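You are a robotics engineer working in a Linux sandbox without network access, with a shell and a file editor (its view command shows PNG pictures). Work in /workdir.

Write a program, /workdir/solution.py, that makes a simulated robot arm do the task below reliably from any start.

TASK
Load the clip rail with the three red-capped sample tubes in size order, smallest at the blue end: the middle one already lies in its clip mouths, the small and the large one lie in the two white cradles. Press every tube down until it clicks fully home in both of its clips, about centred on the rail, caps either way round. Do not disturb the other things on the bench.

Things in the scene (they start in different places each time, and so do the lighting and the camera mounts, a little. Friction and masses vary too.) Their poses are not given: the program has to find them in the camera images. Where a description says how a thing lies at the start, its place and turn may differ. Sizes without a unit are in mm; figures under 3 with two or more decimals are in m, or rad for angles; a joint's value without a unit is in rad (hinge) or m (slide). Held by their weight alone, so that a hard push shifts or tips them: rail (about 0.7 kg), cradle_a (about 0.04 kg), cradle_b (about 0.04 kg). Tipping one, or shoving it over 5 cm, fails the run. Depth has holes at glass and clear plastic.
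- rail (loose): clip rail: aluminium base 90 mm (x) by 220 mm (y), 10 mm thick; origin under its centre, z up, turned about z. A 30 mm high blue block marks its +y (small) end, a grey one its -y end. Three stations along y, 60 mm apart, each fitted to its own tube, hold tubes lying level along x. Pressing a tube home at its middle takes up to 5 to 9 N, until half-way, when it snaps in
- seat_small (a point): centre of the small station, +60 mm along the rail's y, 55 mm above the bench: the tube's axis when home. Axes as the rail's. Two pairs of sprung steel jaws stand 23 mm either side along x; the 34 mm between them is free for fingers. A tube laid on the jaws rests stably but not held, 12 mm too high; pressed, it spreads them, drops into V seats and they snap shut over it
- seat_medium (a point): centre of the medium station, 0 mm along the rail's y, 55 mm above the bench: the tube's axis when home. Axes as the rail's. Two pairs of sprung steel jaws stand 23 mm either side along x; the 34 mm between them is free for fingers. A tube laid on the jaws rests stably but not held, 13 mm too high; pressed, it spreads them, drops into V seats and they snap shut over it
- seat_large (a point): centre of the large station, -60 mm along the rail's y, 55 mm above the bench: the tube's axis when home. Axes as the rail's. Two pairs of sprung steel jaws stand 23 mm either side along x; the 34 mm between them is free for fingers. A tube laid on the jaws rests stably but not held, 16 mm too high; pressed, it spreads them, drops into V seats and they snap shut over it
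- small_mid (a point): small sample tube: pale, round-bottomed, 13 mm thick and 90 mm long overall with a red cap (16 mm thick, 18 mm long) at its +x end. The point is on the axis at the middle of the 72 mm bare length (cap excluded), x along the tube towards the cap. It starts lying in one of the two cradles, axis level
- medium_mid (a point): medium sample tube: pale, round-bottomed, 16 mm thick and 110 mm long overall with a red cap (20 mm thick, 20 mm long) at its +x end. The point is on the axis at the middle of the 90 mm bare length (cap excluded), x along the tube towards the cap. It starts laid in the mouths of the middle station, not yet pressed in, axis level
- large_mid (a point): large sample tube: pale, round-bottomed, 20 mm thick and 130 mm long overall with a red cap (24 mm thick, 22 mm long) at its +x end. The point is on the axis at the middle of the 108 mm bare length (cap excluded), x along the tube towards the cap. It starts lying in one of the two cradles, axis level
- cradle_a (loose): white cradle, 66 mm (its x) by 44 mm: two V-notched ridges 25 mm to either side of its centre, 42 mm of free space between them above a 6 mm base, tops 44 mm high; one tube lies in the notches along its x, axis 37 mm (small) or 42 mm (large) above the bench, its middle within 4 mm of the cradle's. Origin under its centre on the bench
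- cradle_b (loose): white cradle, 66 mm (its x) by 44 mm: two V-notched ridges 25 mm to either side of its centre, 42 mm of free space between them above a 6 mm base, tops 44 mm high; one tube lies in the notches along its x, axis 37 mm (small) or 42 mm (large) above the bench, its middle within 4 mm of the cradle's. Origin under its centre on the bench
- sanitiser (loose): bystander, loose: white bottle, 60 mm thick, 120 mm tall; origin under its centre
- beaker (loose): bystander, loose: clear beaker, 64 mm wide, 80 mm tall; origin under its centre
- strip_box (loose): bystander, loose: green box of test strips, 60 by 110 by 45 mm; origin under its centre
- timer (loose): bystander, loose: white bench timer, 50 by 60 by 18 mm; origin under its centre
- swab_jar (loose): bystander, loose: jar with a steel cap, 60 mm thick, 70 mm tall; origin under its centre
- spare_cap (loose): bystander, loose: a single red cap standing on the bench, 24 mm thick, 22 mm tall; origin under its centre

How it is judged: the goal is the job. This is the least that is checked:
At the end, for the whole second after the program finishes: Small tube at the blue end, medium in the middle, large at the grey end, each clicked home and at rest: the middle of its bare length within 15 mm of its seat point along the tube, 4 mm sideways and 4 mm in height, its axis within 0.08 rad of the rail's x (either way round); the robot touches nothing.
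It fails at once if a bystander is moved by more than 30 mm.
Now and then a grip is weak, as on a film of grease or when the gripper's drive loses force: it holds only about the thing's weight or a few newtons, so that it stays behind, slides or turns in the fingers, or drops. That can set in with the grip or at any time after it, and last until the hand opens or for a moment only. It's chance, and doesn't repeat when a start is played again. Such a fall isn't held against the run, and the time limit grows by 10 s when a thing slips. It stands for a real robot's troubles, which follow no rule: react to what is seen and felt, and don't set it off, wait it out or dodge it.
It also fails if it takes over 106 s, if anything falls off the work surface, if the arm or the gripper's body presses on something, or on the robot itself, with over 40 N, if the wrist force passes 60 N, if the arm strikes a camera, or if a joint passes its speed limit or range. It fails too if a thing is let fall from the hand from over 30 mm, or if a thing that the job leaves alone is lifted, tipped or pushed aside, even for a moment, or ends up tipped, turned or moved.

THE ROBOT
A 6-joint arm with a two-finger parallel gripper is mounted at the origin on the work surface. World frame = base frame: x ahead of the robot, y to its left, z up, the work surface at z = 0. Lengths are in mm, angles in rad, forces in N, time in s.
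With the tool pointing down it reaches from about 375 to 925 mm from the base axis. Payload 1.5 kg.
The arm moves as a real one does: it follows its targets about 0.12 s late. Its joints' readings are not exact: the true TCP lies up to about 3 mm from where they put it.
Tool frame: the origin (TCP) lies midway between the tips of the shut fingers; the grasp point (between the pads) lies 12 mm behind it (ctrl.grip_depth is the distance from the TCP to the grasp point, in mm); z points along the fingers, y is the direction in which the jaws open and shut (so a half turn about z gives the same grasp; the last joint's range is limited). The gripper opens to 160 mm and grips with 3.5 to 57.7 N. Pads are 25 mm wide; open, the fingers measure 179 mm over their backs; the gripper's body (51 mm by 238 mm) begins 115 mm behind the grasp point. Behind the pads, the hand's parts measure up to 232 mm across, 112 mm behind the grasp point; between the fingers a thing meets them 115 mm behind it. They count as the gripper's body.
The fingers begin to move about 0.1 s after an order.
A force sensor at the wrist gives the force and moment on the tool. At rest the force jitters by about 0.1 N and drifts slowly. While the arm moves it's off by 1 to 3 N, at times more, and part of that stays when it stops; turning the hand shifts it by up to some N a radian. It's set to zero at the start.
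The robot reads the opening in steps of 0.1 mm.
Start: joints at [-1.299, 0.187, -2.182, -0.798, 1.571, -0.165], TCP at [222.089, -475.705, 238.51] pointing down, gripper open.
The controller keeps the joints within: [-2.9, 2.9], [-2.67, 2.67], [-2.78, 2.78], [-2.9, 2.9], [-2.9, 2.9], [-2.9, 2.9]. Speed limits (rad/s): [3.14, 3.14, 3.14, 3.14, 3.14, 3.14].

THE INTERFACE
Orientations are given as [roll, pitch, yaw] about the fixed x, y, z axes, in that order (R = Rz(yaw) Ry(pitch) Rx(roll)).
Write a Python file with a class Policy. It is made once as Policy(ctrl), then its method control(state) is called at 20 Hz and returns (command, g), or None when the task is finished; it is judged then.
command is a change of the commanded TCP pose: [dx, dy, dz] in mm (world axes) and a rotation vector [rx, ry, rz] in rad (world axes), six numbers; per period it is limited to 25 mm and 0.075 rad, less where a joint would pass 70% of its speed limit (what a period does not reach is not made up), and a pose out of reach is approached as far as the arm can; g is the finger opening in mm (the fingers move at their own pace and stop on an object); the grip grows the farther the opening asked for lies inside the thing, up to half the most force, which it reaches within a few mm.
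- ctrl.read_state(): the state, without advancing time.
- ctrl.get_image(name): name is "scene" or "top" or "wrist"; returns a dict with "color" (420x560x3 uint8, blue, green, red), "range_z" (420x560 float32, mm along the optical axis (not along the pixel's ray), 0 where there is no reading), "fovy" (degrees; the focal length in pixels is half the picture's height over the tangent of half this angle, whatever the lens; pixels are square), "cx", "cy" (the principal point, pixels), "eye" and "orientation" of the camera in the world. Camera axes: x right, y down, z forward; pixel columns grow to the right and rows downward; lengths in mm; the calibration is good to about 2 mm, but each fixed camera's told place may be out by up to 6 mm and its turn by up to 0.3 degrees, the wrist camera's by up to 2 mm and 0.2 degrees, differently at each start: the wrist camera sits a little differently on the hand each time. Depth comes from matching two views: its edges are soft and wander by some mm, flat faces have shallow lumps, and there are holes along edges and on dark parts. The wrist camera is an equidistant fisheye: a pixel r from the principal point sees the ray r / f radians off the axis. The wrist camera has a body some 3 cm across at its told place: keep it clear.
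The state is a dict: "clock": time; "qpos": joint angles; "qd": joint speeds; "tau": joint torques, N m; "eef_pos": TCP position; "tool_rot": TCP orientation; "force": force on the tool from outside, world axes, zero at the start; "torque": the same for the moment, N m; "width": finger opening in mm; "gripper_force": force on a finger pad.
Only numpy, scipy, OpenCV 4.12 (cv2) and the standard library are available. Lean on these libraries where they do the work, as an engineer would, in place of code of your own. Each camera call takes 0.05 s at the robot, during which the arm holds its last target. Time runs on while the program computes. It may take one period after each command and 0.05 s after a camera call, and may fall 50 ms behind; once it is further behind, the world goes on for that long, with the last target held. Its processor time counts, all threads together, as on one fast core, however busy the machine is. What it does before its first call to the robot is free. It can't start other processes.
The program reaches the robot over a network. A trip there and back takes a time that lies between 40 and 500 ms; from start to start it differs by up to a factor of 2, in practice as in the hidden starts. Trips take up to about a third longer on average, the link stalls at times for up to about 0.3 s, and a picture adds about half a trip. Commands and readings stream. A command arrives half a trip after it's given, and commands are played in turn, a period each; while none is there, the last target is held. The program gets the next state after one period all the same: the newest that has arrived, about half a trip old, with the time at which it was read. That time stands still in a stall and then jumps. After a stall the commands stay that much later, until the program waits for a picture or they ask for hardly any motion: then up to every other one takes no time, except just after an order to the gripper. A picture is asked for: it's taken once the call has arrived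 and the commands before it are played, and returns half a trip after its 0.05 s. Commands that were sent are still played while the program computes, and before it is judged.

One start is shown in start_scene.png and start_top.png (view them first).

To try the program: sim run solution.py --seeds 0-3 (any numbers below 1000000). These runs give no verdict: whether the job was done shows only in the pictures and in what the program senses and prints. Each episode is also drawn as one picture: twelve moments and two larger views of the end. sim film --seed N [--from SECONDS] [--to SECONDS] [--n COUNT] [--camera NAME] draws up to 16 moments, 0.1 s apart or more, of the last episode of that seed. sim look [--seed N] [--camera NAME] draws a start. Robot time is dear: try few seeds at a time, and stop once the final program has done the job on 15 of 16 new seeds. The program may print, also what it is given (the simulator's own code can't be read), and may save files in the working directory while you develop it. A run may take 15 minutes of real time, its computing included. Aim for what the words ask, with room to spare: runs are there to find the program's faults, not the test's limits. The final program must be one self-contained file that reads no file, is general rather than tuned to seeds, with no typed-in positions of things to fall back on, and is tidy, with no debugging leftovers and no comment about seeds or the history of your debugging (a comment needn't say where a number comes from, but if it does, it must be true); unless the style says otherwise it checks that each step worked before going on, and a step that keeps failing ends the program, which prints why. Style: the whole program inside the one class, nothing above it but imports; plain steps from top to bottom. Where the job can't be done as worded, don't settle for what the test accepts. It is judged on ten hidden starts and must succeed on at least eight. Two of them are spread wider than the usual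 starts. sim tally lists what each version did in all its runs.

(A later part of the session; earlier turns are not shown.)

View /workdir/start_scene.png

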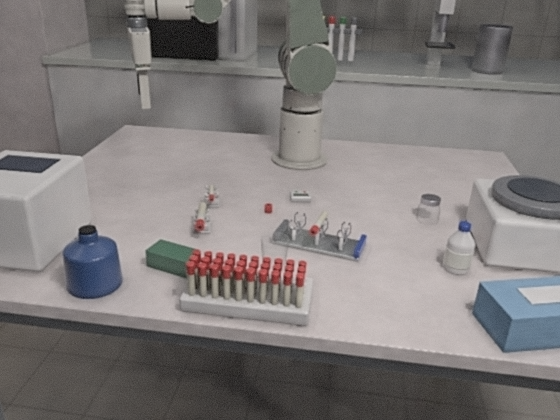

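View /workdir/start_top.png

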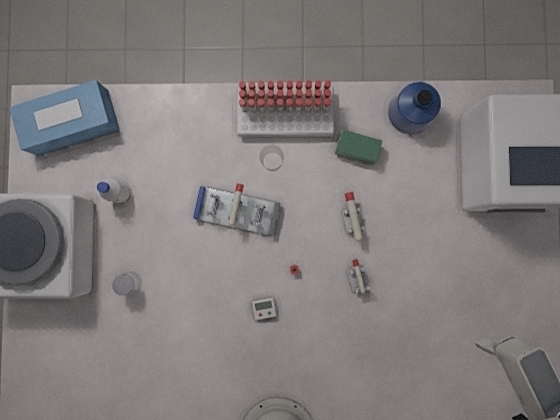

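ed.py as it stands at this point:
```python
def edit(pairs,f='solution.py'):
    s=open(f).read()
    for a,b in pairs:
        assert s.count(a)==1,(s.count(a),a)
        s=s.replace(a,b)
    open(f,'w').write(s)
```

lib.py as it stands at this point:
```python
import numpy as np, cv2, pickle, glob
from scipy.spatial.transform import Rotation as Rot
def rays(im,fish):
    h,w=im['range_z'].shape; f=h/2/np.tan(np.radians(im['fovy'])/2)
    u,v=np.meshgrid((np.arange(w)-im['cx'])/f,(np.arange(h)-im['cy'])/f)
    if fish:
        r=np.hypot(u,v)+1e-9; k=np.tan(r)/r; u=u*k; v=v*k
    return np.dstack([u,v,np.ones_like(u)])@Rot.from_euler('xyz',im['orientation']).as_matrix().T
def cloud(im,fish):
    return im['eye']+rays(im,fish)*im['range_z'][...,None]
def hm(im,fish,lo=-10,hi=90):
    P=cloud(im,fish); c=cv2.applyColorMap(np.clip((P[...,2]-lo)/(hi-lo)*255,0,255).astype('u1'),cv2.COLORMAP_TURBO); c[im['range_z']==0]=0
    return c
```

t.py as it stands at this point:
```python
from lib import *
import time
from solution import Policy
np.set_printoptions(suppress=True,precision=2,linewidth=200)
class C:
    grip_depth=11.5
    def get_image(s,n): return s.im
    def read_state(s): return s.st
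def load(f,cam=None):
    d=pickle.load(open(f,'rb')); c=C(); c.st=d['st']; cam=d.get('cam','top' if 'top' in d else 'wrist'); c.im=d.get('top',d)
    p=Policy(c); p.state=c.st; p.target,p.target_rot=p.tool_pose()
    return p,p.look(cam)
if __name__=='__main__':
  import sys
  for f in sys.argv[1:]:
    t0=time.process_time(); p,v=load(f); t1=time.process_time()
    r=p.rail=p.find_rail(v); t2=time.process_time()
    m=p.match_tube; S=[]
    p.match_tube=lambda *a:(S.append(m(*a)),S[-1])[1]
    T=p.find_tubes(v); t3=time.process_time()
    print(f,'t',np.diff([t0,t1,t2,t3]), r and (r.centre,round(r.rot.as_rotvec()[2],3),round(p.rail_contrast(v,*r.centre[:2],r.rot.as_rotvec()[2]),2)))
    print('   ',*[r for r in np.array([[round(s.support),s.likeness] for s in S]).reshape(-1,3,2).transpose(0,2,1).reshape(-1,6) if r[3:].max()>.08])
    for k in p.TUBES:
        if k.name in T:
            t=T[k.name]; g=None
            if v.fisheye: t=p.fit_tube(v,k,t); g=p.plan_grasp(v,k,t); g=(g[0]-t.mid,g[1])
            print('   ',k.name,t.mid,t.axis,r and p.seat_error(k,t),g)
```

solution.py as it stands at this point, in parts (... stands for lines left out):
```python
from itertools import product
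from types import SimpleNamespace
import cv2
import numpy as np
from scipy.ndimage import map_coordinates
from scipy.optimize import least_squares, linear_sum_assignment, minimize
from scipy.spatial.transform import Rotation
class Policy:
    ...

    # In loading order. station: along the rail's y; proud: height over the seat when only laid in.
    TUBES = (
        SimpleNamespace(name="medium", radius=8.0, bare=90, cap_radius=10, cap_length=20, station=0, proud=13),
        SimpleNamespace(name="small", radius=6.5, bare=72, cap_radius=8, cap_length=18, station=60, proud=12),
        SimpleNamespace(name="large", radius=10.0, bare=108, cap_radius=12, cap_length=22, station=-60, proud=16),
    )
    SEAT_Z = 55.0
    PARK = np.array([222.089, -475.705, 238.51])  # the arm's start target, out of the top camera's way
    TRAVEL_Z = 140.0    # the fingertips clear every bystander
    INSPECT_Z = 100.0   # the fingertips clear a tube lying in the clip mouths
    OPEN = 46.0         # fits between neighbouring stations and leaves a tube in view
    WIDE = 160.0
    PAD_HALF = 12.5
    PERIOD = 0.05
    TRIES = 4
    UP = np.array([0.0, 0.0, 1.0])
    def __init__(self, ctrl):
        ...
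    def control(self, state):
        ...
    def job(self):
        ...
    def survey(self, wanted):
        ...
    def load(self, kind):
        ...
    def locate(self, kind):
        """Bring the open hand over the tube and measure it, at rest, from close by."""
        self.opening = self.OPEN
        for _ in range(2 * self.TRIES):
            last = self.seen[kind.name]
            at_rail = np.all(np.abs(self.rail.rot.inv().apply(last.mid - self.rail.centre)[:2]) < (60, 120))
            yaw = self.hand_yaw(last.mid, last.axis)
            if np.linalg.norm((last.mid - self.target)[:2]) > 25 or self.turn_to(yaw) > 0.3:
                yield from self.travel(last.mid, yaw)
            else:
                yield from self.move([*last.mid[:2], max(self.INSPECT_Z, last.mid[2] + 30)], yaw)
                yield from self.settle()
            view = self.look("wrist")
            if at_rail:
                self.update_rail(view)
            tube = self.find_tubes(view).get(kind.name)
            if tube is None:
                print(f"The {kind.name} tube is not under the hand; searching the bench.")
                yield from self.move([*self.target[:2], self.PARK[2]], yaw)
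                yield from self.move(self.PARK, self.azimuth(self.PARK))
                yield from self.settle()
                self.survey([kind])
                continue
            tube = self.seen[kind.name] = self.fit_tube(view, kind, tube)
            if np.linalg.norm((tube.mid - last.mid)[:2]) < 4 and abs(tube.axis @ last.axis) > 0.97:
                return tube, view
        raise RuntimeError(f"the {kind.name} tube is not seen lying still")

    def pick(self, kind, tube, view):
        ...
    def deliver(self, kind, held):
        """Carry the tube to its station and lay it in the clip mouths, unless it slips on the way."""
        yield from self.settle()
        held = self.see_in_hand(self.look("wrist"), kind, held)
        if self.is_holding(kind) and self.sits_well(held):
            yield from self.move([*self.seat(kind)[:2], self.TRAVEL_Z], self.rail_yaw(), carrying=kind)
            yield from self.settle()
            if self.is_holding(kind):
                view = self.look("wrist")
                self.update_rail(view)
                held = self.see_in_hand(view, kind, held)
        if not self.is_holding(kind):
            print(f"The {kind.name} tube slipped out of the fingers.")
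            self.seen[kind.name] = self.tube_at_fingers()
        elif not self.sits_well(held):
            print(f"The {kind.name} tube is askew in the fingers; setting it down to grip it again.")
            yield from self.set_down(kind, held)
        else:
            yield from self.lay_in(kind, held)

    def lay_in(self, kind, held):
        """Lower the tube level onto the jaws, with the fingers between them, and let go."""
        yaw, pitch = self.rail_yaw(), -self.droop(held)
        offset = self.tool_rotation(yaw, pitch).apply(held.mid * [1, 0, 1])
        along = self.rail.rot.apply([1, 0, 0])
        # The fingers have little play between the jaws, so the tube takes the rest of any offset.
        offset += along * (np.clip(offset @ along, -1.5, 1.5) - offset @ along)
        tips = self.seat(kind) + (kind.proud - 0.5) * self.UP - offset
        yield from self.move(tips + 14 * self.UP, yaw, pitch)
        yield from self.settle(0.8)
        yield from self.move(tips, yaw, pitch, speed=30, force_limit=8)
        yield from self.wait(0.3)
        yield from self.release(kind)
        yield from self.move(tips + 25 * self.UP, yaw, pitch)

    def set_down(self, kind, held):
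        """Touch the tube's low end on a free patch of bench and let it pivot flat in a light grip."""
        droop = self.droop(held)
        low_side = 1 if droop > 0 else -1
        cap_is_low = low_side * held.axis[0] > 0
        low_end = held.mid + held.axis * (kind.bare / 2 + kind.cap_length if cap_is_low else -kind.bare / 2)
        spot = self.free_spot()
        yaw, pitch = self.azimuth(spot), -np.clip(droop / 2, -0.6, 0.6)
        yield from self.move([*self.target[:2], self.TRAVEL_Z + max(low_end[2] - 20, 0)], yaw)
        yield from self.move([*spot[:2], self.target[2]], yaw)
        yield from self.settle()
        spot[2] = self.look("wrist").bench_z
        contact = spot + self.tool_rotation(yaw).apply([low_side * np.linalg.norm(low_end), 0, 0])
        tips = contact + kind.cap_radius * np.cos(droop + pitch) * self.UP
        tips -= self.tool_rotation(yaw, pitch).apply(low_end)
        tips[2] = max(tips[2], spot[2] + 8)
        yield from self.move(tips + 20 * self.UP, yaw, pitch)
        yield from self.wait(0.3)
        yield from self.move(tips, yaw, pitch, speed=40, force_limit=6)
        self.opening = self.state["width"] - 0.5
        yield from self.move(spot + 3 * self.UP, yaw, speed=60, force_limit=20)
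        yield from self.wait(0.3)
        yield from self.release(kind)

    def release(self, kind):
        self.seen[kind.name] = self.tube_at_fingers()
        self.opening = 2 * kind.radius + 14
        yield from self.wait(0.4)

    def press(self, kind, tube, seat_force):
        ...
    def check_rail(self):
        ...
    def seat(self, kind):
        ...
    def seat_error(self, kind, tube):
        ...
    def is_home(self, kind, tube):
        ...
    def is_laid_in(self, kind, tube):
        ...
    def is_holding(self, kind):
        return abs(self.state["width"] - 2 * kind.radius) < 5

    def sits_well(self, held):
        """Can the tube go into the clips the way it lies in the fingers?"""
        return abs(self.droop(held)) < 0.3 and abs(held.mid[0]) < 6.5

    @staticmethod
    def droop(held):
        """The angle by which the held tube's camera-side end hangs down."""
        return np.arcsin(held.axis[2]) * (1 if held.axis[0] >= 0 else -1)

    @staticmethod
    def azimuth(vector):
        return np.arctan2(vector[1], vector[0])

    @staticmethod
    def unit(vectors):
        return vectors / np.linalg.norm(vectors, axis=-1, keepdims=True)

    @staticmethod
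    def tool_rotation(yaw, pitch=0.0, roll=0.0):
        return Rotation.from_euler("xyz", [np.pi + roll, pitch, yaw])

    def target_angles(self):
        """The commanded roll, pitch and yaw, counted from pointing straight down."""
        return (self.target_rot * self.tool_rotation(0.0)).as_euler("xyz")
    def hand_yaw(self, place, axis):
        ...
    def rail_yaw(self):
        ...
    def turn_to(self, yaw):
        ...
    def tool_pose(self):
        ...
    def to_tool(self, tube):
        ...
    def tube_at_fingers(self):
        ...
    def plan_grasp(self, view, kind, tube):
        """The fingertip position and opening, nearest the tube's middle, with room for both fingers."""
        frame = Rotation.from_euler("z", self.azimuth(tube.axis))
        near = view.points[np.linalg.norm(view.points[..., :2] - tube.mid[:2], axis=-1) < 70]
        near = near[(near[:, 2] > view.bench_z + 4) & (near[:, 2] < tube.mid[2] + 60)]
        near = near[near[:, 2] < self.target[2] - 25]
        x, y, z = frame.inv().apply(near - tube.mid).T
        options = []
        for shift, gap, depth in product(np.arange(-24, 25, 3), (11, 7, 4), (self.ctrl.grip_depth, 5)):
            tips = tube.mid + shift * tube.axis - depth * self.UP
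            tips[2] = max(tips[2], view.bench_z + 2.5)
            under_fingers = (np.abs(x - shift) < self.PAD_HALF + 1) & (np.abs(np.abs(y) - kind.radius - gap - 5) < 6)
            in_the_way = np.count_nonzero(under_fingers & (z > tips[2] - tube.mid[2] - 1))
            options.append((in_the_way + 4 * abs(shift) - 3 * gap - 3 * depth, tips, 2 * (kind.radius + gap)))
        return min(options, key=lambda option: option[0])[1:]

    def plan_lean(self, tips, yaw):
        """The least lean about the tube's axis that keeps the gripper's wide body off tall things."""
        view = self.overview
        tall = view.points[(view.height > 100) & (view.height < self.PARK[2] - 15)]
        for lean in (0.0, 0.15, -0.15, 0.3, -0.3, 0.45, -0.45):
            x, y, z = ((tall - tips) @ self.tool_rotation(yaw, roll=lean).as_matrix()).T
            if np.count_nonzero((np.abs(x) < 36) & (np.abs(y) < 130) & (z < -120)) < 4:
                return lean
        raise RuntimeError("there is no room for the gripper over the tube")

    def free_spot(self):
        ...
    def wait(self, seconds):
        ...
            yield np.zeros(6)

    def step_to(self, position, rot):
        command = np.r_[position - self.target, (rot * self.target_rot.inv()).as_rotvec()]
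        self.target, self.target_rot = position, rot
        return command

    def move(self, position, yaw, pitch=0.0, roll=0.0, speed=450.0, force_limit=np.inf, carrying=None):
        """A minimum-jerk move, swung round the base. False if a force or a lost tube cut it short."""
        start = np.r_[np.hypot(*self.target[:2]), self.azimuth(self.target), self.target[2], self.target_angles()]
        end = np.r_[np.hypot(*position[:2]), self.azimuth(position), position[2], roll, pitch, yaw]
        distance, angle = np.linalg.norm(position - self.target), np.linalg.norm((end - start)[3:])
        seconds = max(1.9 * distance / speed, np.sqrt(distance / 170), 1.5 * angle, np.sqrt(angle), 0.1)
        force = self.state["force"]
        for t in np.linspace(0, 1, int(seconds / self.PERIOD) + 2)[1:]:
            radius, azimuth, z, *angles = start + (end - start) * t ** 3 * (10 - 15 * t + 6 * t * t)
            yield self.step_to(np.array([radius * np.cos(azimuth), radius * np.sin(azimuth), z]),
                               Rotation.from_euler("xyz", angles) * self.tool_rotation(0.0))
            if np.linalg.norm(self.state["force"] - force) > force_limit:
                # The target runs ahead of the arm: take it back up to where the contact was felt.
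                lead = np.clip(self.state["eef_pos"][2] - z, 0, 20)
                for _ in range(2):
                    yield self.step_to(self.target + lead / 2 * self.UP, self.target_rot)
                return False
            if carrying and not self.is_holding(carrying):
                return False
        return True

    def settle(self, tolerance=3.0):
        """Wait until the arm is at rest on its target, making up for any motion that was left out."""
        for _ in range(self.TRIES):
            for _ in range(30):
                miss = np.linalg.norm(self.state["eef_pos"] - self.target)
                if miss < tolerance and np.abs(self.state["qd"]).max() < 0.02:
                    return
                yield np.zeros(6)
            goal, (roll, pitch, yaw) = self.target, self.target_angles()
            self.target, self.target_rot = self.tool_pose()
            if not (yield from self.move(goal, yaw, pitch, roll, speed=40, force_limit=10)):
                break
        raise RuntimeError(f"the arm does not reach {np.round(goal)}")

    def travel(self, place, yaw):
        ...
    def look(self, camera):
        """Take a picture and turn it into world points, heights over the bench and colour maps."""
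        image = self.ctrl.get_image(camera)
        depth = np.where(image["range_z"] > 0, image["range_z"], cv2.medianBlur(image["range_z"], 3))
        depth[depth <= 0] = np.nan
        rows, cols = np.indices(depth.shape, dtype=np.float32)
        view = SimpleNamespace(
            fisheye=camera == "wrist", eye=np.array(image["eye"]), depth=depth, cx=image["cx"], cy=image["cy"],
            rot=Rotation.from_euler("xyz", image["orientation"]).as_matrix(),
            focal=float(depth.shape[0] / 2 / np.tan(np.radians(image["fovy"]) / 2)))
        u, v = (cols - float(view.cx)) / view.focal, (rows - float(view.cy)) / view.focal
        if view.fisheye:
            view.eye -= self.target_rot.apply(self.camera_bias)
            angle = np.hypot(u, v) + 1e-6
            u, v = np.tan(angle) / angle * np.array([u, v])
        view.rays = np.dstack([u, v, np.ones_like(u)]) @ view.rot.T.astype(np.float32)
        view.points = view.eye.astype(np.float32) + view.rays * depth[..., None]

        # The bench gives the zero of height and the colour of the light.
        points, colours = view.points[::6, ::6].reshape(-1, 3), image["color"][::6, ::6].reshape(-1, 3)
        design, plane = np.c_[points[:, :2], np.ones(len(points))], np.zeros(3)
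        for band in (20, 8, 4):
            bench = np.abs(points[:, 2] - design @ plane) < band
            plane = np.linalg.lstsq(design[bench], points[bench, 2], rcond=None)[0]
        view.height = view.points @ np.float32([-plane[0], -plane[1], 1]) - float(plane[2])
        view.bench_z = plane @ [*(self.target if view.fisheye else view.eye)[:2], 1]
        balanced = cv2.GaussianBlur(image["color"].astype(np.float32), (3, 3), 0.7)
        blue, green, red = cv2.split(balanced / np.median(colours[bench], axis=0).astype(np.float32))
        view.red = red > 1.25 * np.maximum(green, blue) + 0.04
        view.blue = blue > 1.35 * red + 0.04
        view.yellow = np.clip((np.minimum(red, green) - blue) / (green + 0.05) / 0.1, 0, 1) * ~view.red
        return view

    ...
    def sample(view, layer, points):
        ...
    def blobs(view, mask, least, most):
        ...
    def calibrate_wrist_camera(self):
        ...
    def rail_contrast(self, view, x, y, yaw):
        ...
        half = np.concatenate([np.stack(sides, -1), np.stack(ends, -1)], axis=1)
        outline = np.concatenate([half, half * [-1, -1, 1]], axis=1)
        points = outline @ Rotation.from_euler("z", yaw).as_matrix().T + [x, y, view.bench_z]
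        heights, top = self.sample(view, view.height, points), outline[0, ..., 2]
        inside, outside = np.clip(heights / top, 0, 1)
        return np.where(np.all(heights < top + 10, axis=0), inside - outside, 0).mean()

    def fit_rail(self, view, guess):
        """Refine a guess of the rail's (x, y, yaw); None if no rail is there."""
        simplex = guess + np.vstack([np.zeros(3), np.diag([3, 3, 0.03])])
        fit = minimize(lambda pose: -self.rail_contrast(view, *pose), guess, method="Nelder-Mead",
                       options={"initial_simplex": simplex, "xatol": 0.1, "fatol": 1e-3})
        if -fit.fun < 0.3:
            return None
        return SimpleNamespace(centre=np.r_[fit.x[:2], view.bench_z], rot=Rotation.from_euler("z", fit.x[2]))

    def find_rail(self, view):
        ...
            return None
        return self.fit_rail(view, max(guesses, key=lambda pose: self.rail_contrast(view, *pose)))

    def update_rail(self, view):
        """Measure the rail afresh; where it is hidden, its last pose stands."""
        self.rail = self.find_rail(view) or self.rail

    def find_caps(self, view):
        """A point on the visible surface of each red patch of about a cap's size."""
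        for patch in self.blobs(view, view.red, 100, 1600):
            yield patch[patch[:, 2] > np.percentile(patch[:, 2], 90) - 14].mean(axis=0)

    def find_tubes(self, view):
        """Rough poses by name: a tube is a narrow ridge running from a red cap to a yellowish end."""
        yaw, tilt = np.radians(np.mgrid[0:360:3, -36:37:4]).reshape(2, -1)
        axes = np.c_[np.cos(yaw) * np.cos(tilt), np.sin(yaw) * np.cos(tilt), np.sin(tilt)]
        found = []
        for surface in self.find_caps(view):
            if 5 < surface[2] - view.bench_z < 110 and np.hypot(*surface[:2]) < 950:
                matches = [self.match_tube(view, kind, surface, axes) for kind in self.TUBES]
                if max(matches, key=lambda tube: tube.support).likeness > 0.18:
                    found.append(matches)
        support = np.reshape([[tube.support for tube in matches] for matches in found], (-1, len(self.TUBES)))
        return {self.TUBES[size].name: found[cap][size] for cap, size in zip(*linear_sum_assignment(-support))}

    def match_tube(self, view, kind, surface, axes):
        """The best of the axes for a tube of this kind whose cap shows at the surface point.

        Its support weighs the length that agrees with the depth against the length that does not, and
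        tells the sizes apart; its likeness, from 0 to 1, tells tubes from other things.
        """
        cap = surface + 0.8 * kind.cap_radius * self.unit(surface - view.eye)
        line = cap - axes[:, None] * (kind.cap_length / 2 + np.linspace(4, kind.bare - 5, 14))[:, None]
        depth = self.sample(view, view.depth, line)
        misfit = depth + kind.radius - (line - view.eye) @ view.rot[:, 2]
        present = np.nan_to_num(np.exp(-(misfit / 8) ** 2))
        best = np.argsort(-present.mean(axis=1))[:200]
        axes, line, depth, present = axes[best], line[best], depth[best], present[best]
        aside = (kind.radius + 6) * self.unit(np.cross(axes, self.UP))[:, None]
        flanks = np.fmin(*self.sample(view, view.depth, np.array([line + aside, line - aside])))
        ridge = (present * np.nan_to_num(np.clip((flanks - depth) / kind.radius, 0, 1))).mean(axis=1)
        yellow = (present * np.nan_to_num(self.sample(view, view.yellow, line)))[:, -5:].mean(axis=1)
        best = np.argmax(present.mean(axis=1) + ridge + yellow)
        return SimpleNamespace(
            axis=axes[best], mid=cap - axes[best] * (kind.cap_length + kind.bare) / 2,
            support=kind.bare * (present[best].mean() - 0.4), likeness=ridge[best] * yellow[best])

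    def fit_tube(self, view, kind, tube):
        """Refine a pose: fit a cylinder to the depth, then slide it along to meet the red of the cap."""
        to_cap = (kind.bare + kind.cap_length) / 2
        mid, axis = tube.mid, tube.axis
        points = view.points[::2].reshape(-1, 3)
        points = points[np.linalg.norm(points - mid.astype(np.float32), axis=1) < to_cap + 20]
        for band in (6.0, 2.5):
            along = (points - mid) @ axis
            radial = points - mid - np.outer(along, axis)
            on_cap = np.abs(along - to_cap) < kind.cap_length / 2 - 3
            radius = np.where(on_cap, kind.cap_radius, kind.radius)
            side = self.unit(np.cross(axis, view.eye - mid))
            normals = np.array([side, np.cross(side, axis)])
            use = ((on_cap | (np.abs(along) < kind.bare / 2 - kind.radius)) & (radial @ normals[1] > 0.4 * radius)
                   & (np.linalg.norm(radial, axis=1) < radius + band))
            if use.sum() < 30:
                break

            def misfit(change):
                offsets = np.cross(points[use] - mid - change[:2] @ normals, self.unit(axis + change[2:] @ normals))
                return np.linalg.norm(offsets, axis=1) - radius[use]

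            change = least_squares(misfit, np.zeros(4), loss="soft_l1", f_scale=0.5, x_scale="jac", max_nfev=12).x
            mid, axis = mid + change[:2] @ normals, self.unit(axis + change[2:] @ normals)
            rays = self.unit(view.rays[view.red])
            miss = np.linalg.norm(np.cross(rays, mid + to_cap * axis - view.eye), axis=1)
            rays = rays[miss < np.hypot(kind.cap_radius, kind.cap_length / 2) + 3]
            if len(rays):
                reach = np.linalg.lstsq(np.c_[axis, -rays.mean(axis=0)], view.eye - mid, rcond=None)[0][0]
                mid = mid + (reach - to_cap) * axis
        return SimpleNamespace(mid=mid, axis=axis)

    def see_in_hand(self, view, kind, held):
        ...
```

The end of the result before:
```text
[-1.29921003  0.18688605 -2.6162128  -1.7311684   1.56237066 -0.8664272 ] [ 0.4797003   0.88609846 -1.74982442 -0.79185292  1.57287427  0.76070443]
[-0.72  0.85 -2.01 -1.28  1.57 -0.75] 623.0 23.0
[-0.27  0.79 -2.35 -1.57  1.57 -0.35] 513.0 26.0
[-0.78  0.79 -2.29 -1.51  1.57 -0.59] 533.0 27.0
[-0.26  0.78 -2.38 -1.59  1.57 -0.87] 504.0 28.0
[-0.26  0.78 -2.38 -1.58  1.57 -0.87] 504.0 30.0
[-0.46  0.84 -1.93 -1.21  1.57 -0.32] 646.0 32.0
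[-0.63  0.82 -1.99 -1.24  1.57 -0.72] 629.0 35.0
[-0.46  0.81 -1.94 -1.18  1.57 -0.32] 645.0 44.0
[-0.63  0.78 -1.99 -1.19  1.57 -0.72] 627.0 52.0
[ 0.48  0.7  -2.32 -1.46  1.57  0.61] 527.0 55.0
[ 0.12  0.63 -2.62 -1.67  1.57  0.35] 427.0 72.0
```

```bash
cd /workdir; python3 - <<'E'
from ed import edit
s=open('solution.py').read()
def between(a,b): return s[s.index(a):s.index(b)]
edit([
(between("    def lay_in","    def release"),'''    def lay_in(self, kind, held):
        """Lower the tube onto the jaws, with the fingers between them, and let go."""
        yaw = self.rail_yaw()
        # The fingers have little play between the jaws, so the tube takes the rest of any offset.
        offset = self.tool_rotation(yaw).apply([np.clip(held.mid[0], -1.5, 1.5), 0, held.mid[2]])
        first_touch = kind.proud + self.JAW_X * abs(held.axis[2])
        tips = self.seat(kind) + first_touch * self.UP - offset
        yield from self.move(tips + 14 * self.UP, yaw)
        yield from self.settle(0.8)
        if self.is_holding(kind):
            yield from self.move(tips, yaw, speed=30, force_limit=8)
            yield from self.wait(0.3)
        yield from self.release(kind)

    def set_down(self, kind, held):
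        """Touch the tube's low end on a free patch of bench and let it pivot flat in a light grip."""
        ends = held.mid + np.outer([kind.bare / 2 + kind.cap_length, -kind.bare / 2], held.axis)
        low_end = ends[np.argmax(ends[:, 2])]
        spot = self.free_spot()
        yaw = self.azimuth(spot)
        yield from self.move([*self.target[:2], self.TRAVEL_Z + max(low_end[2] - 40, 0)], yaw)
        yield from self.move([*spot[:2], self.target[2]], yaw, carrying=kind)
        if self.is_holding(kind):
            spot[2] = self.rail.centre[2]
            swing = np.copysign(np.linalg.norm(low_end), low_end[0]) - low_end[0]
            tips = spot + self.tool_rotation(yaw).apply([swing, 0, 0])
            tips[2] += max(low_end[2] + kind.cap_radius * abs(held.axis[0]), 6)
            yield from self.move(tips + 15 * self.UP, yaw)
            yield from self.wait(0.3)
            yield from self.move(tips, yaw, speed=40, force_limit=6)
            self.opening = 2 * kind.radius - 0.5
            yield from self.move(spot + 3 * self.UP, yaw, speed=80, force_limit=20)
            yield from self.wait(0.3)
        yield from self.release(kind)

'''),
("    SEAT_Z = 55.0\n","    SEAT_Z = 55.0\n    JAW_X = 23.0\n"),
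("abs(self.droop(held)) < 0.3","abs(held.axis[2]) < 0.2"),
(between("    @staticmethod\n    def droop","    @staticmethod\n    def azimuth"),""),
("def tool_rotation(yaw, pitch=0.0, roll","def tool_rotation(yaw, roll"),
("[np.pi + roll, pitch, yaw]","[np.pi + roll, 0, yaw]"),
("yaw, pitch=0.0, roll=0.0, speed","yaw, roll=0.0, speed"),
("position[2], roll, pitch, yaw]","position[2], roll, 0, yaw]"),
("goal, (roll, pitch, yaw)","goal, (roll, _, yaw)"),
("goal, yaw, pitch, roll,","goal, yaw, roll,"),
("view.blue = blue > 1.35 * red + 0.04","view.blue = (blue - red) / (green + 0.05)"),
(between("    def fit_rail","    def find_caps"),'''    def fit_rail(self, view, guesses):
        """Refine the best of some guesses at the rail's (x, y, yaw); None if no rail is there."""
        guess = max(guesses, key=lambda pose: self.rail_contrast(view, *pose))
        simplex = guess + np.vstack([np.zeros(3), np.diag([3, 3, 0.03])])
        fit = minimize(lambda pose: -self.rail_contrast(view, *pose), guess, method="Nelder-Mead",
                       options={"initial_simplex": simplex, "xatol": 0.1, "fatol": 1e-3})
        if -fit.fun < 0.3:
            return None
        return SimpleNamespace(centre=np.r_[fit.x[:2], view.bench_z], rot=Rotation.from_euler("z", fit.x[2]))

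    def find_rail(self, view):
        """Try the rail's outline to either side of all that is shaped like an end block; +y is the bluer end."""
        level = np.abs(view.height - 30) < 9
        guesses = []
        for mask in (level, level & (view.blue > 0.15)):
            for block in self.blobs(view, mask, 500, 3000):
                *line, x, y = cv2.fitLine(np.ascontiguousarray(block[:, :2]), cv2.DIST_L2, 0, 0.01, 0.01).ravel()
                for flip, turn in product((0, np.pi), np.linspace(-0.15, 0.15, 11)):
                    yaw = self.azimuth(line) + flip + turn
                    guesses.append(np.array([x + 102 * np.sin(yaw), y - 102 * np.cos(yaw), yaw]))
        rail = self.fit_rail(view, guesses) if guesses else None
        if rail:
            blocks = rail.centre + rail.rot.apply(list(product(range(-35, 36, 5), (102, -102), [30])))
            plus_end, minus_end = self.sample(view, view.blue, blocks).reshape(-1, 2).mean(axis=0)
            if minus_end > plus_end:
                rail.rot *= Rotation.from_euler("z", np.pi)
        return rail

    def update_rail(self, view):
        """Measure the rail afresh around its last pose, which stands if the rail is hidden."""
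        last = np.r_[self.rail.centre[:2], self.rail.rot.as_rotvec()[2]]
        shifts = (-10, -5, 0, 5, 10)
        self.rail = self.fit_rail(view, last + list(product(shifts, shifts, [0]))) or self.rail

'''),
])
E
cat > inj_tilt.py <<'E'

Dev=Policy
class Policy(Dev):
    done=(); want=0; now=0
    def control(s,st):
        r=super().control(st)
        if r:
            d=np.clip(s.want-s.now,-.02,.02); s.now+=d
            r=(r[0]+np.r_[0,0,0,-s.target_rot.apply([0,d,0])],r[1])
        return r
    def plan_grasp(s,v,k,t):
        tips,o=super().plan_grasp(v,k,t)
        if s.want: tips=t.mid+Rotation.from_euler('xyz',[np.pi,s.want,s.target_angles()[2]]).apply([0,0,8])
        return tips,o
    def pick(s,kind,tube,v):
        if kind.name not in s.done:
            yield from s.move(s.target,s.hand_yaw(tube.mid,tube.axis))
            s.done+=(kind.name,); s.want={'small':SM,'large':LG}[kind.name]
            yield from s.wait(abs(s.want)*2.5+.1)
        r=yield from super().pick(kind,tube,v); e=s.want; s.want=0
        yield from s.wait(abs(e)*2.5+.1)
        return r
E
python3 t.py data/start* data/r*_00.pk | grep '^data'
(cat solution.py devtail.py inj_drop.py; echo "SM,LG=250,-1") > d1.py; (cat solution.py devtail.py inj_tilt.py; echo "SM,LG=-0.18,0.7") > d2.py; sim run d1.py --seeds 13; sim run d2.py --seeds 15
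```

```text
data/start_500.03.pk t [0.02 0.06 0.04] (array([507.67, 132.1 ,   4.92]), np.float64(-0.288), np.float64(0.43))
data/start_502.21.pk t [0.02 0.06 0.04] (array([511.45, 190.08,  -2.48]), np.float64(0.251), np.float64(0.46))
data/start_502.85.pk t [0.01 0.06 0.04] (array([458.71, 150.37,   5.22]), np.float64(-0.336), np.float64(0.44))
data/start_506.09.pk t [0.02 0.06 0.04] (array([614.8 , 187.18,  -0.37]), np.float64(-0.154), np.float64(0.42))
data/start_517.65.pk t [0.01 0.06 0.04] (array([556.06, 251.82,  -6.29]), np.float64(-0.281), np.float64(0.43))
data/start_529.43.pk t [0.01 0.06 0.04] (array([430.13, 208.94,   0.12]), np.float64(0.043), np.float64(0.42))
data/r492.23_00.pk t [0.01 0.06 0.04] (array([544.57, 303.4 ,  -3.4 ]), np.float64(-0.31), np.float64(0.44))
data/r498.56_00.pk t [0.01 0.06 0.04] (array([669.94,  22.12,   1.32]), np.float64(-0.252), np.float64(0.48))
data/r502.85_00.pk t [0.01 0.06 0.04] (array([458.71, 150.37,   5.22]), np.float64(-0.336), np.float64(0.44))
data/r510.69_00.pk t [0.01 0.06 0.04] (array([421.05, 196.21,  -3.61]), np.float64(-0.231), np.float64(0.45))
data/r516.71_00.pk t [0.01 0.06 0.04] (array([415.44, 261.44,   2.1 ]), np.float64(-0.148), np.float64(0.44))
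data/r526.29_00.pk t [0.01 0.06 0.04] (array([507.94, 274.36,   6.8 ]), np.float64(-0.164), np.float64(0.45))
data/r531.43_00.pk t [0.01 0.06 0.04] (array([669.42,  61.68,   1.23]), np.float64(0.239), np.float64(0.5))
seed 13: ran (31.22 s, 0.62 s of it while the program computed)
  peaks (forces smoothed over 0.04 s; joint_speed as a share of its limit): {'wrist_N': 8.62, 'joint_speed': 0.28}
  printed:
    tag r526.29
    6.2 #3 loc medium [503.24 273.33  68.93] [ 0.99 -0.16 -0.  ] err [ 2.46  0.02 13.12  0.  ] rail [500.82 273.75   0.82]
    10.7       press peak [2.46 1.61 8.03]
    11.4 #4 loc medium [502.29 273.83  55.51] [ 0.99 -0.16 -0.  ] err [1.04 0.28 0.34 0.01] rail [501.3  274.27   0.85]
    The medium tube is home at 11.4 s.
    15.5 #6 loc small [ 556.56 -175.58   37.66] [ 0.83 -0.56  0.  ] err [124.15 495.9   18.2    0.43] rail [501.3  274.27   0.85]
    19.9       pick peak [1.07 1.33 2.18]
    20.1 #7   held [ -0.73  -0.16 -11.35] [ 1.   -0.01  0.01] w 12.3 F 28.8
    21.5 INJECT
    The small tube slipped out of the fingers.
    The small tube is not under the hand; searching the bench.
    Stopped: the top camera does not show the small tube.
seed 13 drawn, picture: /workdir/pics/film_15_13.png
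1 run
seed 15: ran (70.57 s, 0.78 s of it while the program computed)
  peaks (forces smoothed over 0.04 s; joint_speed as a share of its limit): {'wrist_N': 12.27, 'joint_speed': 0.38}
  printed:
    tag r531.90
    5.1 #2 loc medium [490.44 140.14  69.01] [ 0.95 -0.31 -0.01] err [ 4.38  0.08 13.5   0.01] rail [486.25 141.42   0.51]
    9.5       press peak [3.99 0.9  9.9 ]
    10.3 #3 loc medium [489.96 140.68  55.5 ] [ 0.95 -0.31 -0.01] err [2.78 0.16 0.01 0.01] rail [487.36 141.69   0.51]
    The medium tube is home at 10.3 s.
    12.8 #4 loc small [624.83 -40.    37.07] [ 1.    0.06 -0.  ] err [186.71 190.55  18.44   0.36] rail [487.36 141.69   0.51]
    18.1       pick peak [1.4  0.85 1.97]
    19.0 #5   held [-0.14 -0.36 -7.83] [0.98 0.01 0.19] w 12.3 F 28.8
    21.0 #6   held [ 0.91 -0.31 -8.88] [ 0.98 -0.    0.19] w 12.3 F 28.8
    24.1       lay peak [0.73 1.7  2.4 ]
    25.0 #7 loc small [504.2 199.4  66.9] [ 0.95 -0.31 -0.01] err [ 1.65  1.01 11.48  0.01] rail [487.56 142.78   0.42]
    29.3       press peak [ 3.08  1.35 11.05]
    30.1 #8 loc small [504.83 199.7   55.36] [ 0.95 -0.32 -0.01] err [2.05 0.97 0.09 0.01] rail [488.38 142.97   0.45]
    The small tube is home at 30.1 s.
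    33.2 #9 loc large [ 430.82 -239.2    42.45] [ 1.   -0.09 -0.  ] err [ 64.42 321.07  13.     0.23] rail [488.38 142.97   0.45]
    39.7       pick peak [1.08 1.09 2.63]
    42.0 #10   held [ 1.34  0.14 -8.44] [ 0.77 -0.   -0.64] w 19.4 F 28.8
    The large tube is askew in the fingers; setting it down to grip it again.
    47.5       setdown peak [1.37 2.51 3.43]
    48.7 #11 loc large [ 416.31 -362.55   11.14] [ 0.75 -0.66  0.01] err [ 89.09 442.8   44.31   0.39] rail [488.38 142.97   0.45]
    53.6       pick peak [0.75 0.84 2.3 ]
    54.0 #12   held [-0.18 -0.31 -8.28] [ 1.   -0.   -0.01] w 19.4 F 28.8
    56.5 #13   held [-0.04 -0.27 -8.45] [ 1.    0.   -0.01] w 19.4 F 28.8
    59.8       lay peak [0.9  2.07 2.01]
    60.7 #14 loc large [468.83  85.46  71.57] [ 0.95 -0.31 -0.01] err [ 0.14  0.03 15.96  0.01] rail [487.62 142.41   0.61]
    65.3       press peak [ 3.82  0.75 13.05]
    66.1 #15 loc large [467.56  86.26  55.56] [ 0.95 -0.31 -0.01] err [2.8  0.02 0.04 0.01] rail [488.3  142.61   0.59]
    The large tube is home at 66.1 s.
    Done: all three tubes are home.
seed 15 drawn, picture: /workdir/pics/film_16_15.png
1 run
```

```bash
cd /workdir; sim film --seed 13 --from 21.4 --to 29 --n 16 --camera top; ls data/r526*; python3 t.py data/r526.29_0[89].pk; python3 -c "
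from lib import *
o=[]
for i in (8,9):
    im=pickle.load(open('data/r526.29_%02d.pk'%i,'rb')); o.append(np.hstack([im['color'],hm(im,im['cam']=='wrist')]))
cv2.imwrite('m.png',cv2.resize(np.vstack(o),None,fx=1.5,fy=1.5))"
```

View /workdir/m.png

```text
picture: /workdir/pics/part_1_13.png
data/r526.29_00.pk
data/r526.29_01.pk
data/r526.29_02.pk
data/r526.29_03.pk
data/r526.29_04.pk
data/r526.29_05.pk
data/r526.29_06.pk
data/r526.29_07.pk
data/r526.29_08.pk
data/r526.29_09.pk
data/r526.29_10.pk
data/r526.29_11.pk
data/r526.29_12.pk
data/r526.29_log.pk
data/r526.29_08.pk t [0.02 0.03 0.03] (array([502.26, 273.3 ,   0.85]), np.float64(-0.163), np.float64(0.63))
    [42.   43.   47.    0.24  0.65  0.01] [53.   43.   41.    0.53  0.78  0.19]
    medium [502.97 273.1   55.62] [ 0.99 -0.17 -0.  ] [0.73 0.08 0.24 0.  ] (array([  0. ,   0. , -11.5]), 38.0)
data/r526.29_09.pk t [0.01 0.05 0.03] (array([509.11, 275.44,   6.61]), np.float64(-0.157), np.float64(0.46))
    [36.   39.   51.    0.12  0.39  0.01] [46.   40.   40.    0.35  0.48  0.12] [51.   40.   58.    0.63  0.61  0.55]
    medium [509.2  279.63  60.19] [ 0.98 -0.21  0.  ] [0.56 4.15 1.42 0.05] None
    large [456.65 -88.99  47.15] [0.97 0.26 0.  ] [  5.1  308.15  14.46   0.41] None
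```

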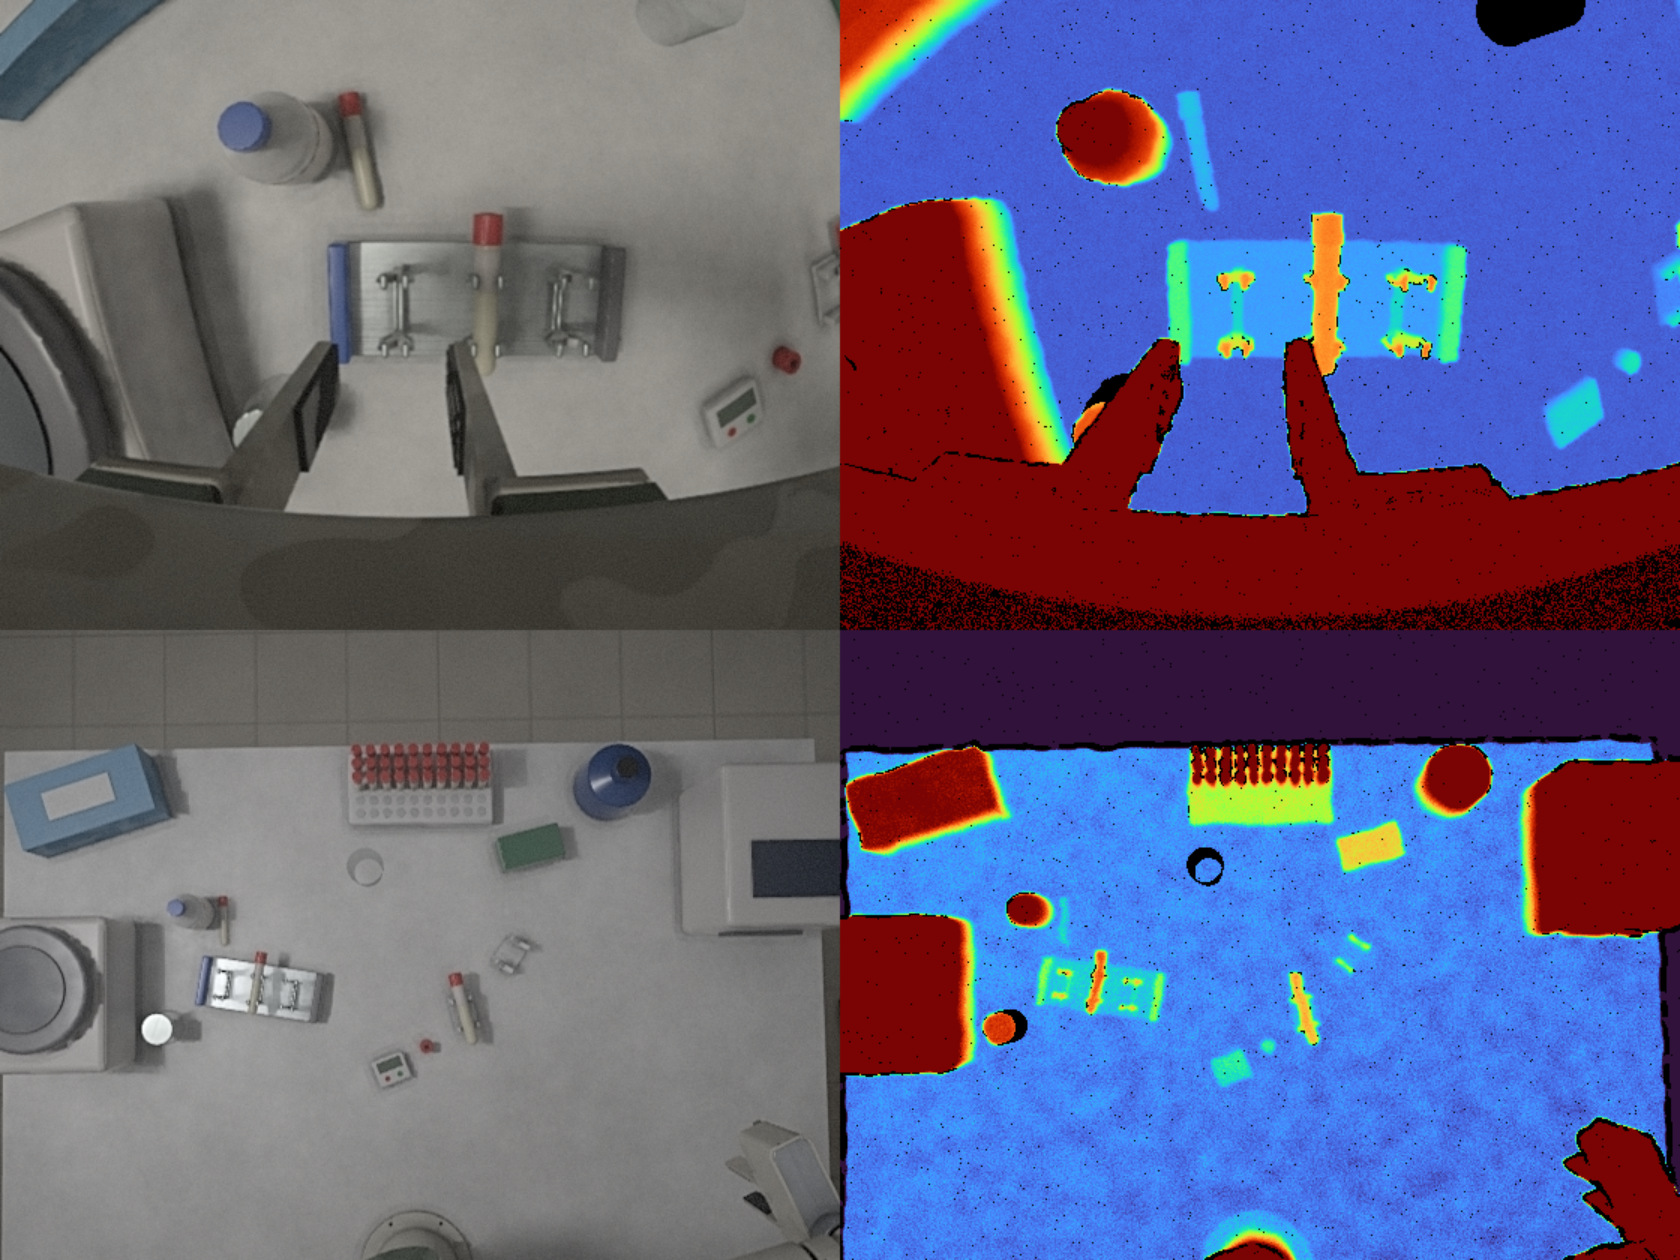

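```bash
cd /workdir; python3 - <<'E'
from ed import edit
s=open('solution.py').read()
def between(a,b): return s[s.index(a):s.index(b)]
edit([
(between("        ridge = (present *","    def fit_tube"),'''        ridge = present * np.nan_to_num(np.clip((flanks - depth) / kind.radius, 0, 1))
        yellow = (present * np.nan_to_num(self.sample(view, view.yellow, line)))[:, -6:]
        agreement = np.c_[present[:, :-6], np.maximum(ridge[:, -6:], yellow)].mean(axis=1)
        best = np.argmax(agreement + ridge.mean(axis=1) + yellow.mean(axis=1))
        return SimpleNamespace(
            axis=axes[best], mid=cap - axes[best] * (kind.cap_length + kind.bare) / 2,
            support=kind.bare * (agreement[best] - 0.4), likeness=(0.3 + 0.7 * ridge[best].mean()) * yellow[best].mean())

'''),
("likeness > 0.18","likeness > 0.25"),
("self.rail_yaw(), carrying=kind)","self.rail_yaw(), speed=300, carrying=kind)"),
("self.target[2]], yaw, carrying=kind)","self.target[2]], yaw, speed=300, carrying=kind)"),
("< (60, 120))","< (45, 80))"),
("max(self.INSPECT_Z, last.mid[2] + 30)]","self.INSPECT_Z if at_rail else self.TRAVEL_Z]"),
("INSPECT_Z = 100.0","INSPECT_Z = 105.0"),
(between("        frame = Rotation.from_euler(\"z\", self.azimuth(tube.axis))","    def plan_lean"),'''        solid = view.points[(view.height > 4) & (view.points[..., 2] < self.target[2] - 25)]
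        # Glass shows only as a wide hole in the depth: take it to stand where the hole meets the bench.
        hole = cv2.morphologyEx(np.isnan(view.depth).astype(np.uint8), cv2.MORPH_OPEN, np.ones((11, 11), np.uint8))
        rays = view.rays[hole > 0]
        glass = view.eye - rays * view.eye[2] / rays[:, 2:] + 80 * self.UP
        near = np.r_[solid, glass] - tube.mid
        near = near[np.hypot(near[:, 0], near[:, 1]) < 70]
        x, y, z = (near @ Rotation.from_euler("z", self.azimuth(tube.axis)).as_matrix()).T
        options = []
        for shift, gap, depth in product(range(-33, 25, 3), (11, 7, 4), (self.ctrl.grip_depth, 5, 2)):
            tips = tube.mid + shift * tube.axis - depth * self.UP
            tips[2] = max(tips[2], view.bench_z + 2.5)
            under_fingers = (np.abs(x - shift) < self.PAD_HALF + 1) & (np.abs(np.abs(y) - kind.radius - gap - 5) < 6)
            in_the_way = np.count_nonzero(under_fingers & (z > tips[2] - tube.mid[2] - 1))
            if in_the_way < 60:
                options.append((5 * in_the_way + 4 * abs(shift) - 3 * gap - 8 * depth, tips, 2 * (kind.radius + gap)))
        if not options:
            raise RuntimeError(f"there is no room for the fingers beside the {kind.name} tube")
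        return min(options, key=lambda option: option[0])[1:]

'''),
])
t=open('t.py').read().replace("if v.fisheye: t=p.fit_tube(v,k,t); g","if v.fisheye: t=p.fit_tube(v,k,t)\n            if v.fisheye and np.linalg.norm((t.mid-p.target)[:2])<10 and 40<p.state['width']: g")
open('t.py','w').write(t)
E
python3 t.py data/start* data/r*_00.pk data/r526.29_{08,09,10,11}.pk| grep -v '^    [sml]' | cut -c1-220|grep -v ^data; python3 t.py data/r*_[01]?.pk | grep '^    [sml].*array' | sed 's/\] \[.*(array/ /' | awk '$4<50||$5<50'
```

```text
    [47.   40.   40.    0.61  0.71  0.31] [50.   41.   60.    0.77  0.75  0.67] [27.   37.   20.    0.25  0.63  0.06]
    [41.   40.   36.    0.47  0.62  0.25] [52.   42.   63.    0.74  0.74  0.73] [24.   33.   17.    0.2   0.52  0.03]
    [51.   41.   56.    0.57  0.58  0.5 ] [45.   42.   37.    0.39  0.53  0.17] [26.   36.   18.    0.15  0.41  0.02]
    [43.   38.   36.    0.45  0.56  0.23] [47.   40.   57.    0.64  0.65  0.63] [24.   35.   15.    0.13  0.39  0.  ]
    [43.   39.   37.    0.46  0.57  0.24] [26.   36.   18.    0.19  0.47  0.04] [45.   38.   47.    0.62  0.68  0.46] [ 3.    7.   14.    0.    0.    0.27]
    [49.   40.   59.    0.51  0.5   0.47] [29.   38.   21.    0.17  0.43  0.05] [45.   41.   36.    0.39  0.44  0.18]
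    [40.   39.   34.    0.22  0.26  0.1 ] [29.   40.   21.    0.1   0.25  0.03] [48.   39.   59.    0.37  0.34  0.36]
    [49.   39.   37.    0.34  0.39  0.15] [52.   41.   52.    0.54  0.53  0.38] [31.   40.   24.    0.16  0.38  0.04]
    [51.   41.   56.    0.57  0.58  0.5 ] [45.   42.   37.    0.39  0.53  0.17] [26.   36.   18.    0.15  0.41  0.02]
    [28.   36.   20.    0.13  0.33  0.03] [46.   42.   51.    0.56  0.49  0.45] [45.   39.   38.    0.39  0.49  0.21] [ 8.   13.    6.    0.    0.28  0.12]
    [51.   41.   55.    0.8   0.77  0.65] [22.   33.   14.    0.2   0.52  0.05] [44.   39.   37.    0.62  0.69  0.28]
    [32.   40.   23.    0.21  0.5   0.06] [47.   37.   33.    0.5   0.49  0.24] [52.   40.   52.    0.71  0.68  0.52]
    [50.   39.   38.    0.65  0.67  0.27] [50.   41.   57.    0.81  0.79  0.7 ] [28.   37.   19.    0.21  0.55  0.07]
    [26.   36.   17.    0.16  0.46  0.02] [41.   39.   33.    0.45  0.62  0.21] [45.   38.   52.    0.66  0.64  0.54]
    [36.   43.   26.    0.3   0.67  0.09] [46.   43.   37.    0.6   0.79  0.28]
    [31.   35.   25.    0.18  0.41  0.04] [46.   40.   40.    0.37  0.49  0.18] [51.   40.   58.    0.64  0.61  0.57]
    [34.   39.   22.    0.23  0.49  0.06] [48.   40.   35.    0.43  0.55  0.19] [47.   41.   61.    0.66  0.64  0.68]
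    [31.   39.   22.    0.19  0.49  0.04] [48.   40.   35.    0.45  0.52  0.21] [47.   39.   55.    0.68  0.64  0.59]
    medium [545.07 300.55  65.38 ([  0. ,   0. , -11.5]), 38.0)
    medium [544.98 300.46  65.65 ([ 14.21,  -4.8 , -11.53]), 38.0)
    medium [544.88 300.15  65.75 ([  0. ,   0. , -11.5]), 24.0)
    medium [545.98 299.96  52.19 ([  0. ,   0. , -11.5]), 24.0)
    small [ 522.75 -339.39   33.84 ([  0. ,   0. , -11.5]), 21.0)
    small [567.65 355.79  63.58 ([  0. ,   0. , -11.5]), 21.0)
    small [568.06 356.34  52.06 ([  0. ,   0. , -11.5]), 27.0)
    large [502.93 -41.48  39.06 ([  0. ,   0. , -11.5]), 34.0)
    large [502.82 -41.97  39.47 ([  2.46,   1.71, -11.49]), 42.0)
    large [502.88 -41.37  38.92 ([  0. ,   0. , -11.5]), 28.0)
    large [529.5  242.87  68.41 ([  0. ,   0. , -11.5]), 42.0)
    large [527.97 243.61  52.26 ([  0. ,   0. , -11.5]), 34.0)
    medium [546.86 300.71  51.92 ([  0. ,   0. , -11.5]), 38.0)
    medium [675.92  23.85  66.11 ([  0. ,   0. , -11.5]), 38.0)
    medium [675.99  23.62  66.39 ([  0. ,   0. , -11.5]), 30.0)
    medium [675.37  23.99  52.86 ([  0. ,   0. , -11.5]), 24.0)
    small [ 553.   -298.04   34.85 ([  0. ,   0. , -11.5]), 27.0)
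    small [688.99  82.39  64.28 ([  0. ,   0. , -11.5]), 35.0)
    small [689.54  82.65  52.71 ([  0. ,   0. , -11.5]), 21.0)
    large [ 634.42 -178.45   39.79 ([  0. ,   0. , -11.5]), 28.0)
    large [658.99 -33.31  68.84 ([  0. ,   0. , -11.5]), 42.0)
    large [657.99 -32.92  52.81 ([  0. ,   0. , -11.5]), 28.0)
    medium [676.72  24.31  52.76 ([  0. ,   0. , -11.5]), 38.0)
    medium [449.1  154.14  69.71 ([  0. ,   0. , -11.5]), 30.0)
    medium [447.77 154.65  56.31 ([  0. ,   0. , -11.5]), 38.0)
    small [ 433.19 -310.5    38.23 ([  0. ,   0. , -11.5]), 27.0)
    small [474.86 208.74  67.55 ([  0. ,   0. , -11.5]), 35.0)
    small [474.35 209.17  56.04 ([  0. ,   0. , -11.5]), 35.0)
    large [ 611.66 -206.29   42.93 ([  0. ,   0. , -11.5]), 28.0)
    large [433.05  96.39  72.21 ([  0. ,   0. , -11.5]), 42.0)
    large [431.43  97.    56.3  ([  0. ,   0. , -11.5]), 28.0)
    medium [447.9  154.99  56.38 ([  0. ,   0. , -11.5]), 38.0)
    medium [424.59 191.06  69.69 ([  0. ,   0. , -11.5]), 38.0)
    medium [424.52 190.6   69.74 ([  0. ,   0. , -11.5]), 38.0)
    medium [423.51 191.4   56.27 ([  0. ,   0. , -11.5]), 30.0)
    small [ 623.93 -264.1    37.89 ([  0. ,   0. , -11.5]), 21.0)
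    small [434.85 251.21  67.7  ([  0. ,   0. , -11.5]), 35.0)
    small [435.36 251.78  56.22 ([  0. ,   0. , -11.5]), 27.0)
    large [479.51 -58.12  43.29 ([  0. ,   0. , -11.5]), 42.0)
    large [407.59 135.2   72.34 ([  0. ,   0. , -11.5]), 28.0)
    large [406.07 135.85  56.37 ([  0. ,   0. , -11.5]), 28.0)
    medium [425.04 193.23  56.21 ([  0. ,   0. , -11.5]), 38.0)
    medium [417.22 254.51  68.58 ([  0. ,   0. , -11.5]), 38.0)
    medium [416.92 254.31  68.65 ([  0. ,   0. , -11.5]), 38.0)
    medium [417.1  254.12  68.73 ([  0. ,   0. , -11.5]), 24.0)
    medium [416.42 254.83  55.24 ([  0. ,   0. , -11.5]), 24.0)
    small [510.43 -52.96  37.05 ([  0. ,   0. , -11.5]), 35.0)
    small [510.49 -53.39  37.14 ([  0. ,   0. , -11.5]), 21.0)
    small [422.16 315.15  66.57 ([  0. ,   0. , -11.5]), 35.0)
    small [422.99 316.42  55.03 ([  0. ,   0. , -11.5]), 27.0)
    large [ 540.51 -244.74   41.8  ([  0. ,   0. , -11.5]), 42.0)
    large [ 540.38 -245.18   41.94 ([  0. ,   0. , -11.5]), 28.0)
    large [407.19 197.56  71.29 ([  0. ,   0. , -11.5]), 34.0)
    large [405.42 198.24  55.25 ([  0. ,   0. , -11.5]), 28.0)
    medium [418.79 257.31  55.05 ([  0. ,   0. , -11.5]), 38.0)
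    medium [503.56 271.98  69.02 ([  0. ,   0. , -11.5]), 38.0)
    medium [503.37 272.03  68.96 ([  0. ,   0. , -11.5]), 38.0)
    medium [503.57 271.91  68.93 ([  0. ,   0. , -11.5]), 38.0)
    medium [502.61 272.41  55.51 ([  0. ,   0. , -11.5]), 24.0)
    small [ 556.72 -176.79   37.54 ([  0. ,   0. , -11.5]), 35.0)
    small [ 556.24 -177.     37.66 ([  0. ,   0. , -11.5]), 21.0)
    medium [671.61  60.64  68.31 ([  0. ,   0. , -11.5]), 38.0)
    medium [671.6   60.5   68.34 ([  0. ,   0. , -11.5]), 38.0)
    medium [671.53  60.4   68.38 ([  0. ,   0. , -11.5]), 38.0)
    medium [669.45  59.79  55.04 ([  0. ,   0. , -11.5]), 24.0)
    small [486.65 -36.35  37.54 ([  0. ,   0. , -11.5]), 35.0)
    small [654.88 118.1   66.46 ([  0. ,   0. , -11.5]), 35.0)
    small [653.39 117.92  54.95 ([  0. ,   0. , -11.5]), 27.0)
    large [ 529.42 -288.61   42.13 ([  0. ,   0. , -11.5]), 28.0)
    medium [491.72 141.41  68.84 ([  0. ,   0. , -11.5]), 38.0)
    medium [491.55 141.57  69.01 ([  0. ,   0. , -11.5]), 38.0)
    medium [491.14 142.06  55.5  ([  0. ,   0. , -11.5]), 24.0)
    small [625.44 -38.29  37.07 ([  0. ,   0. , -11.5]), 27.0)
    small [505.39 200.77  66.9  ([  0. ,   0. , -11.5]), 35.0)
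    small [506.01 201.08  55.36 ([  0. ,   0. , -11.5]), 35.0)
    large [ 431.69 -237.6    42.45 ([  0. ,   0. , -11.5]), 28.0)
    large [ 417.94 -361.75   11.14 ([ 2.26, -1.97, -8.23]), 28.0)
    large [470.02  86.83  71.57 ([  0. ,   0. , -11.5]), 42.0)
    large [468.75  87.63  55.56 ([  0. ,   0. , -11.5]), 34.0)
    medium [492.42 142.89  55.41 ([  0. ,   0. , -11.5]), 38.0)
```

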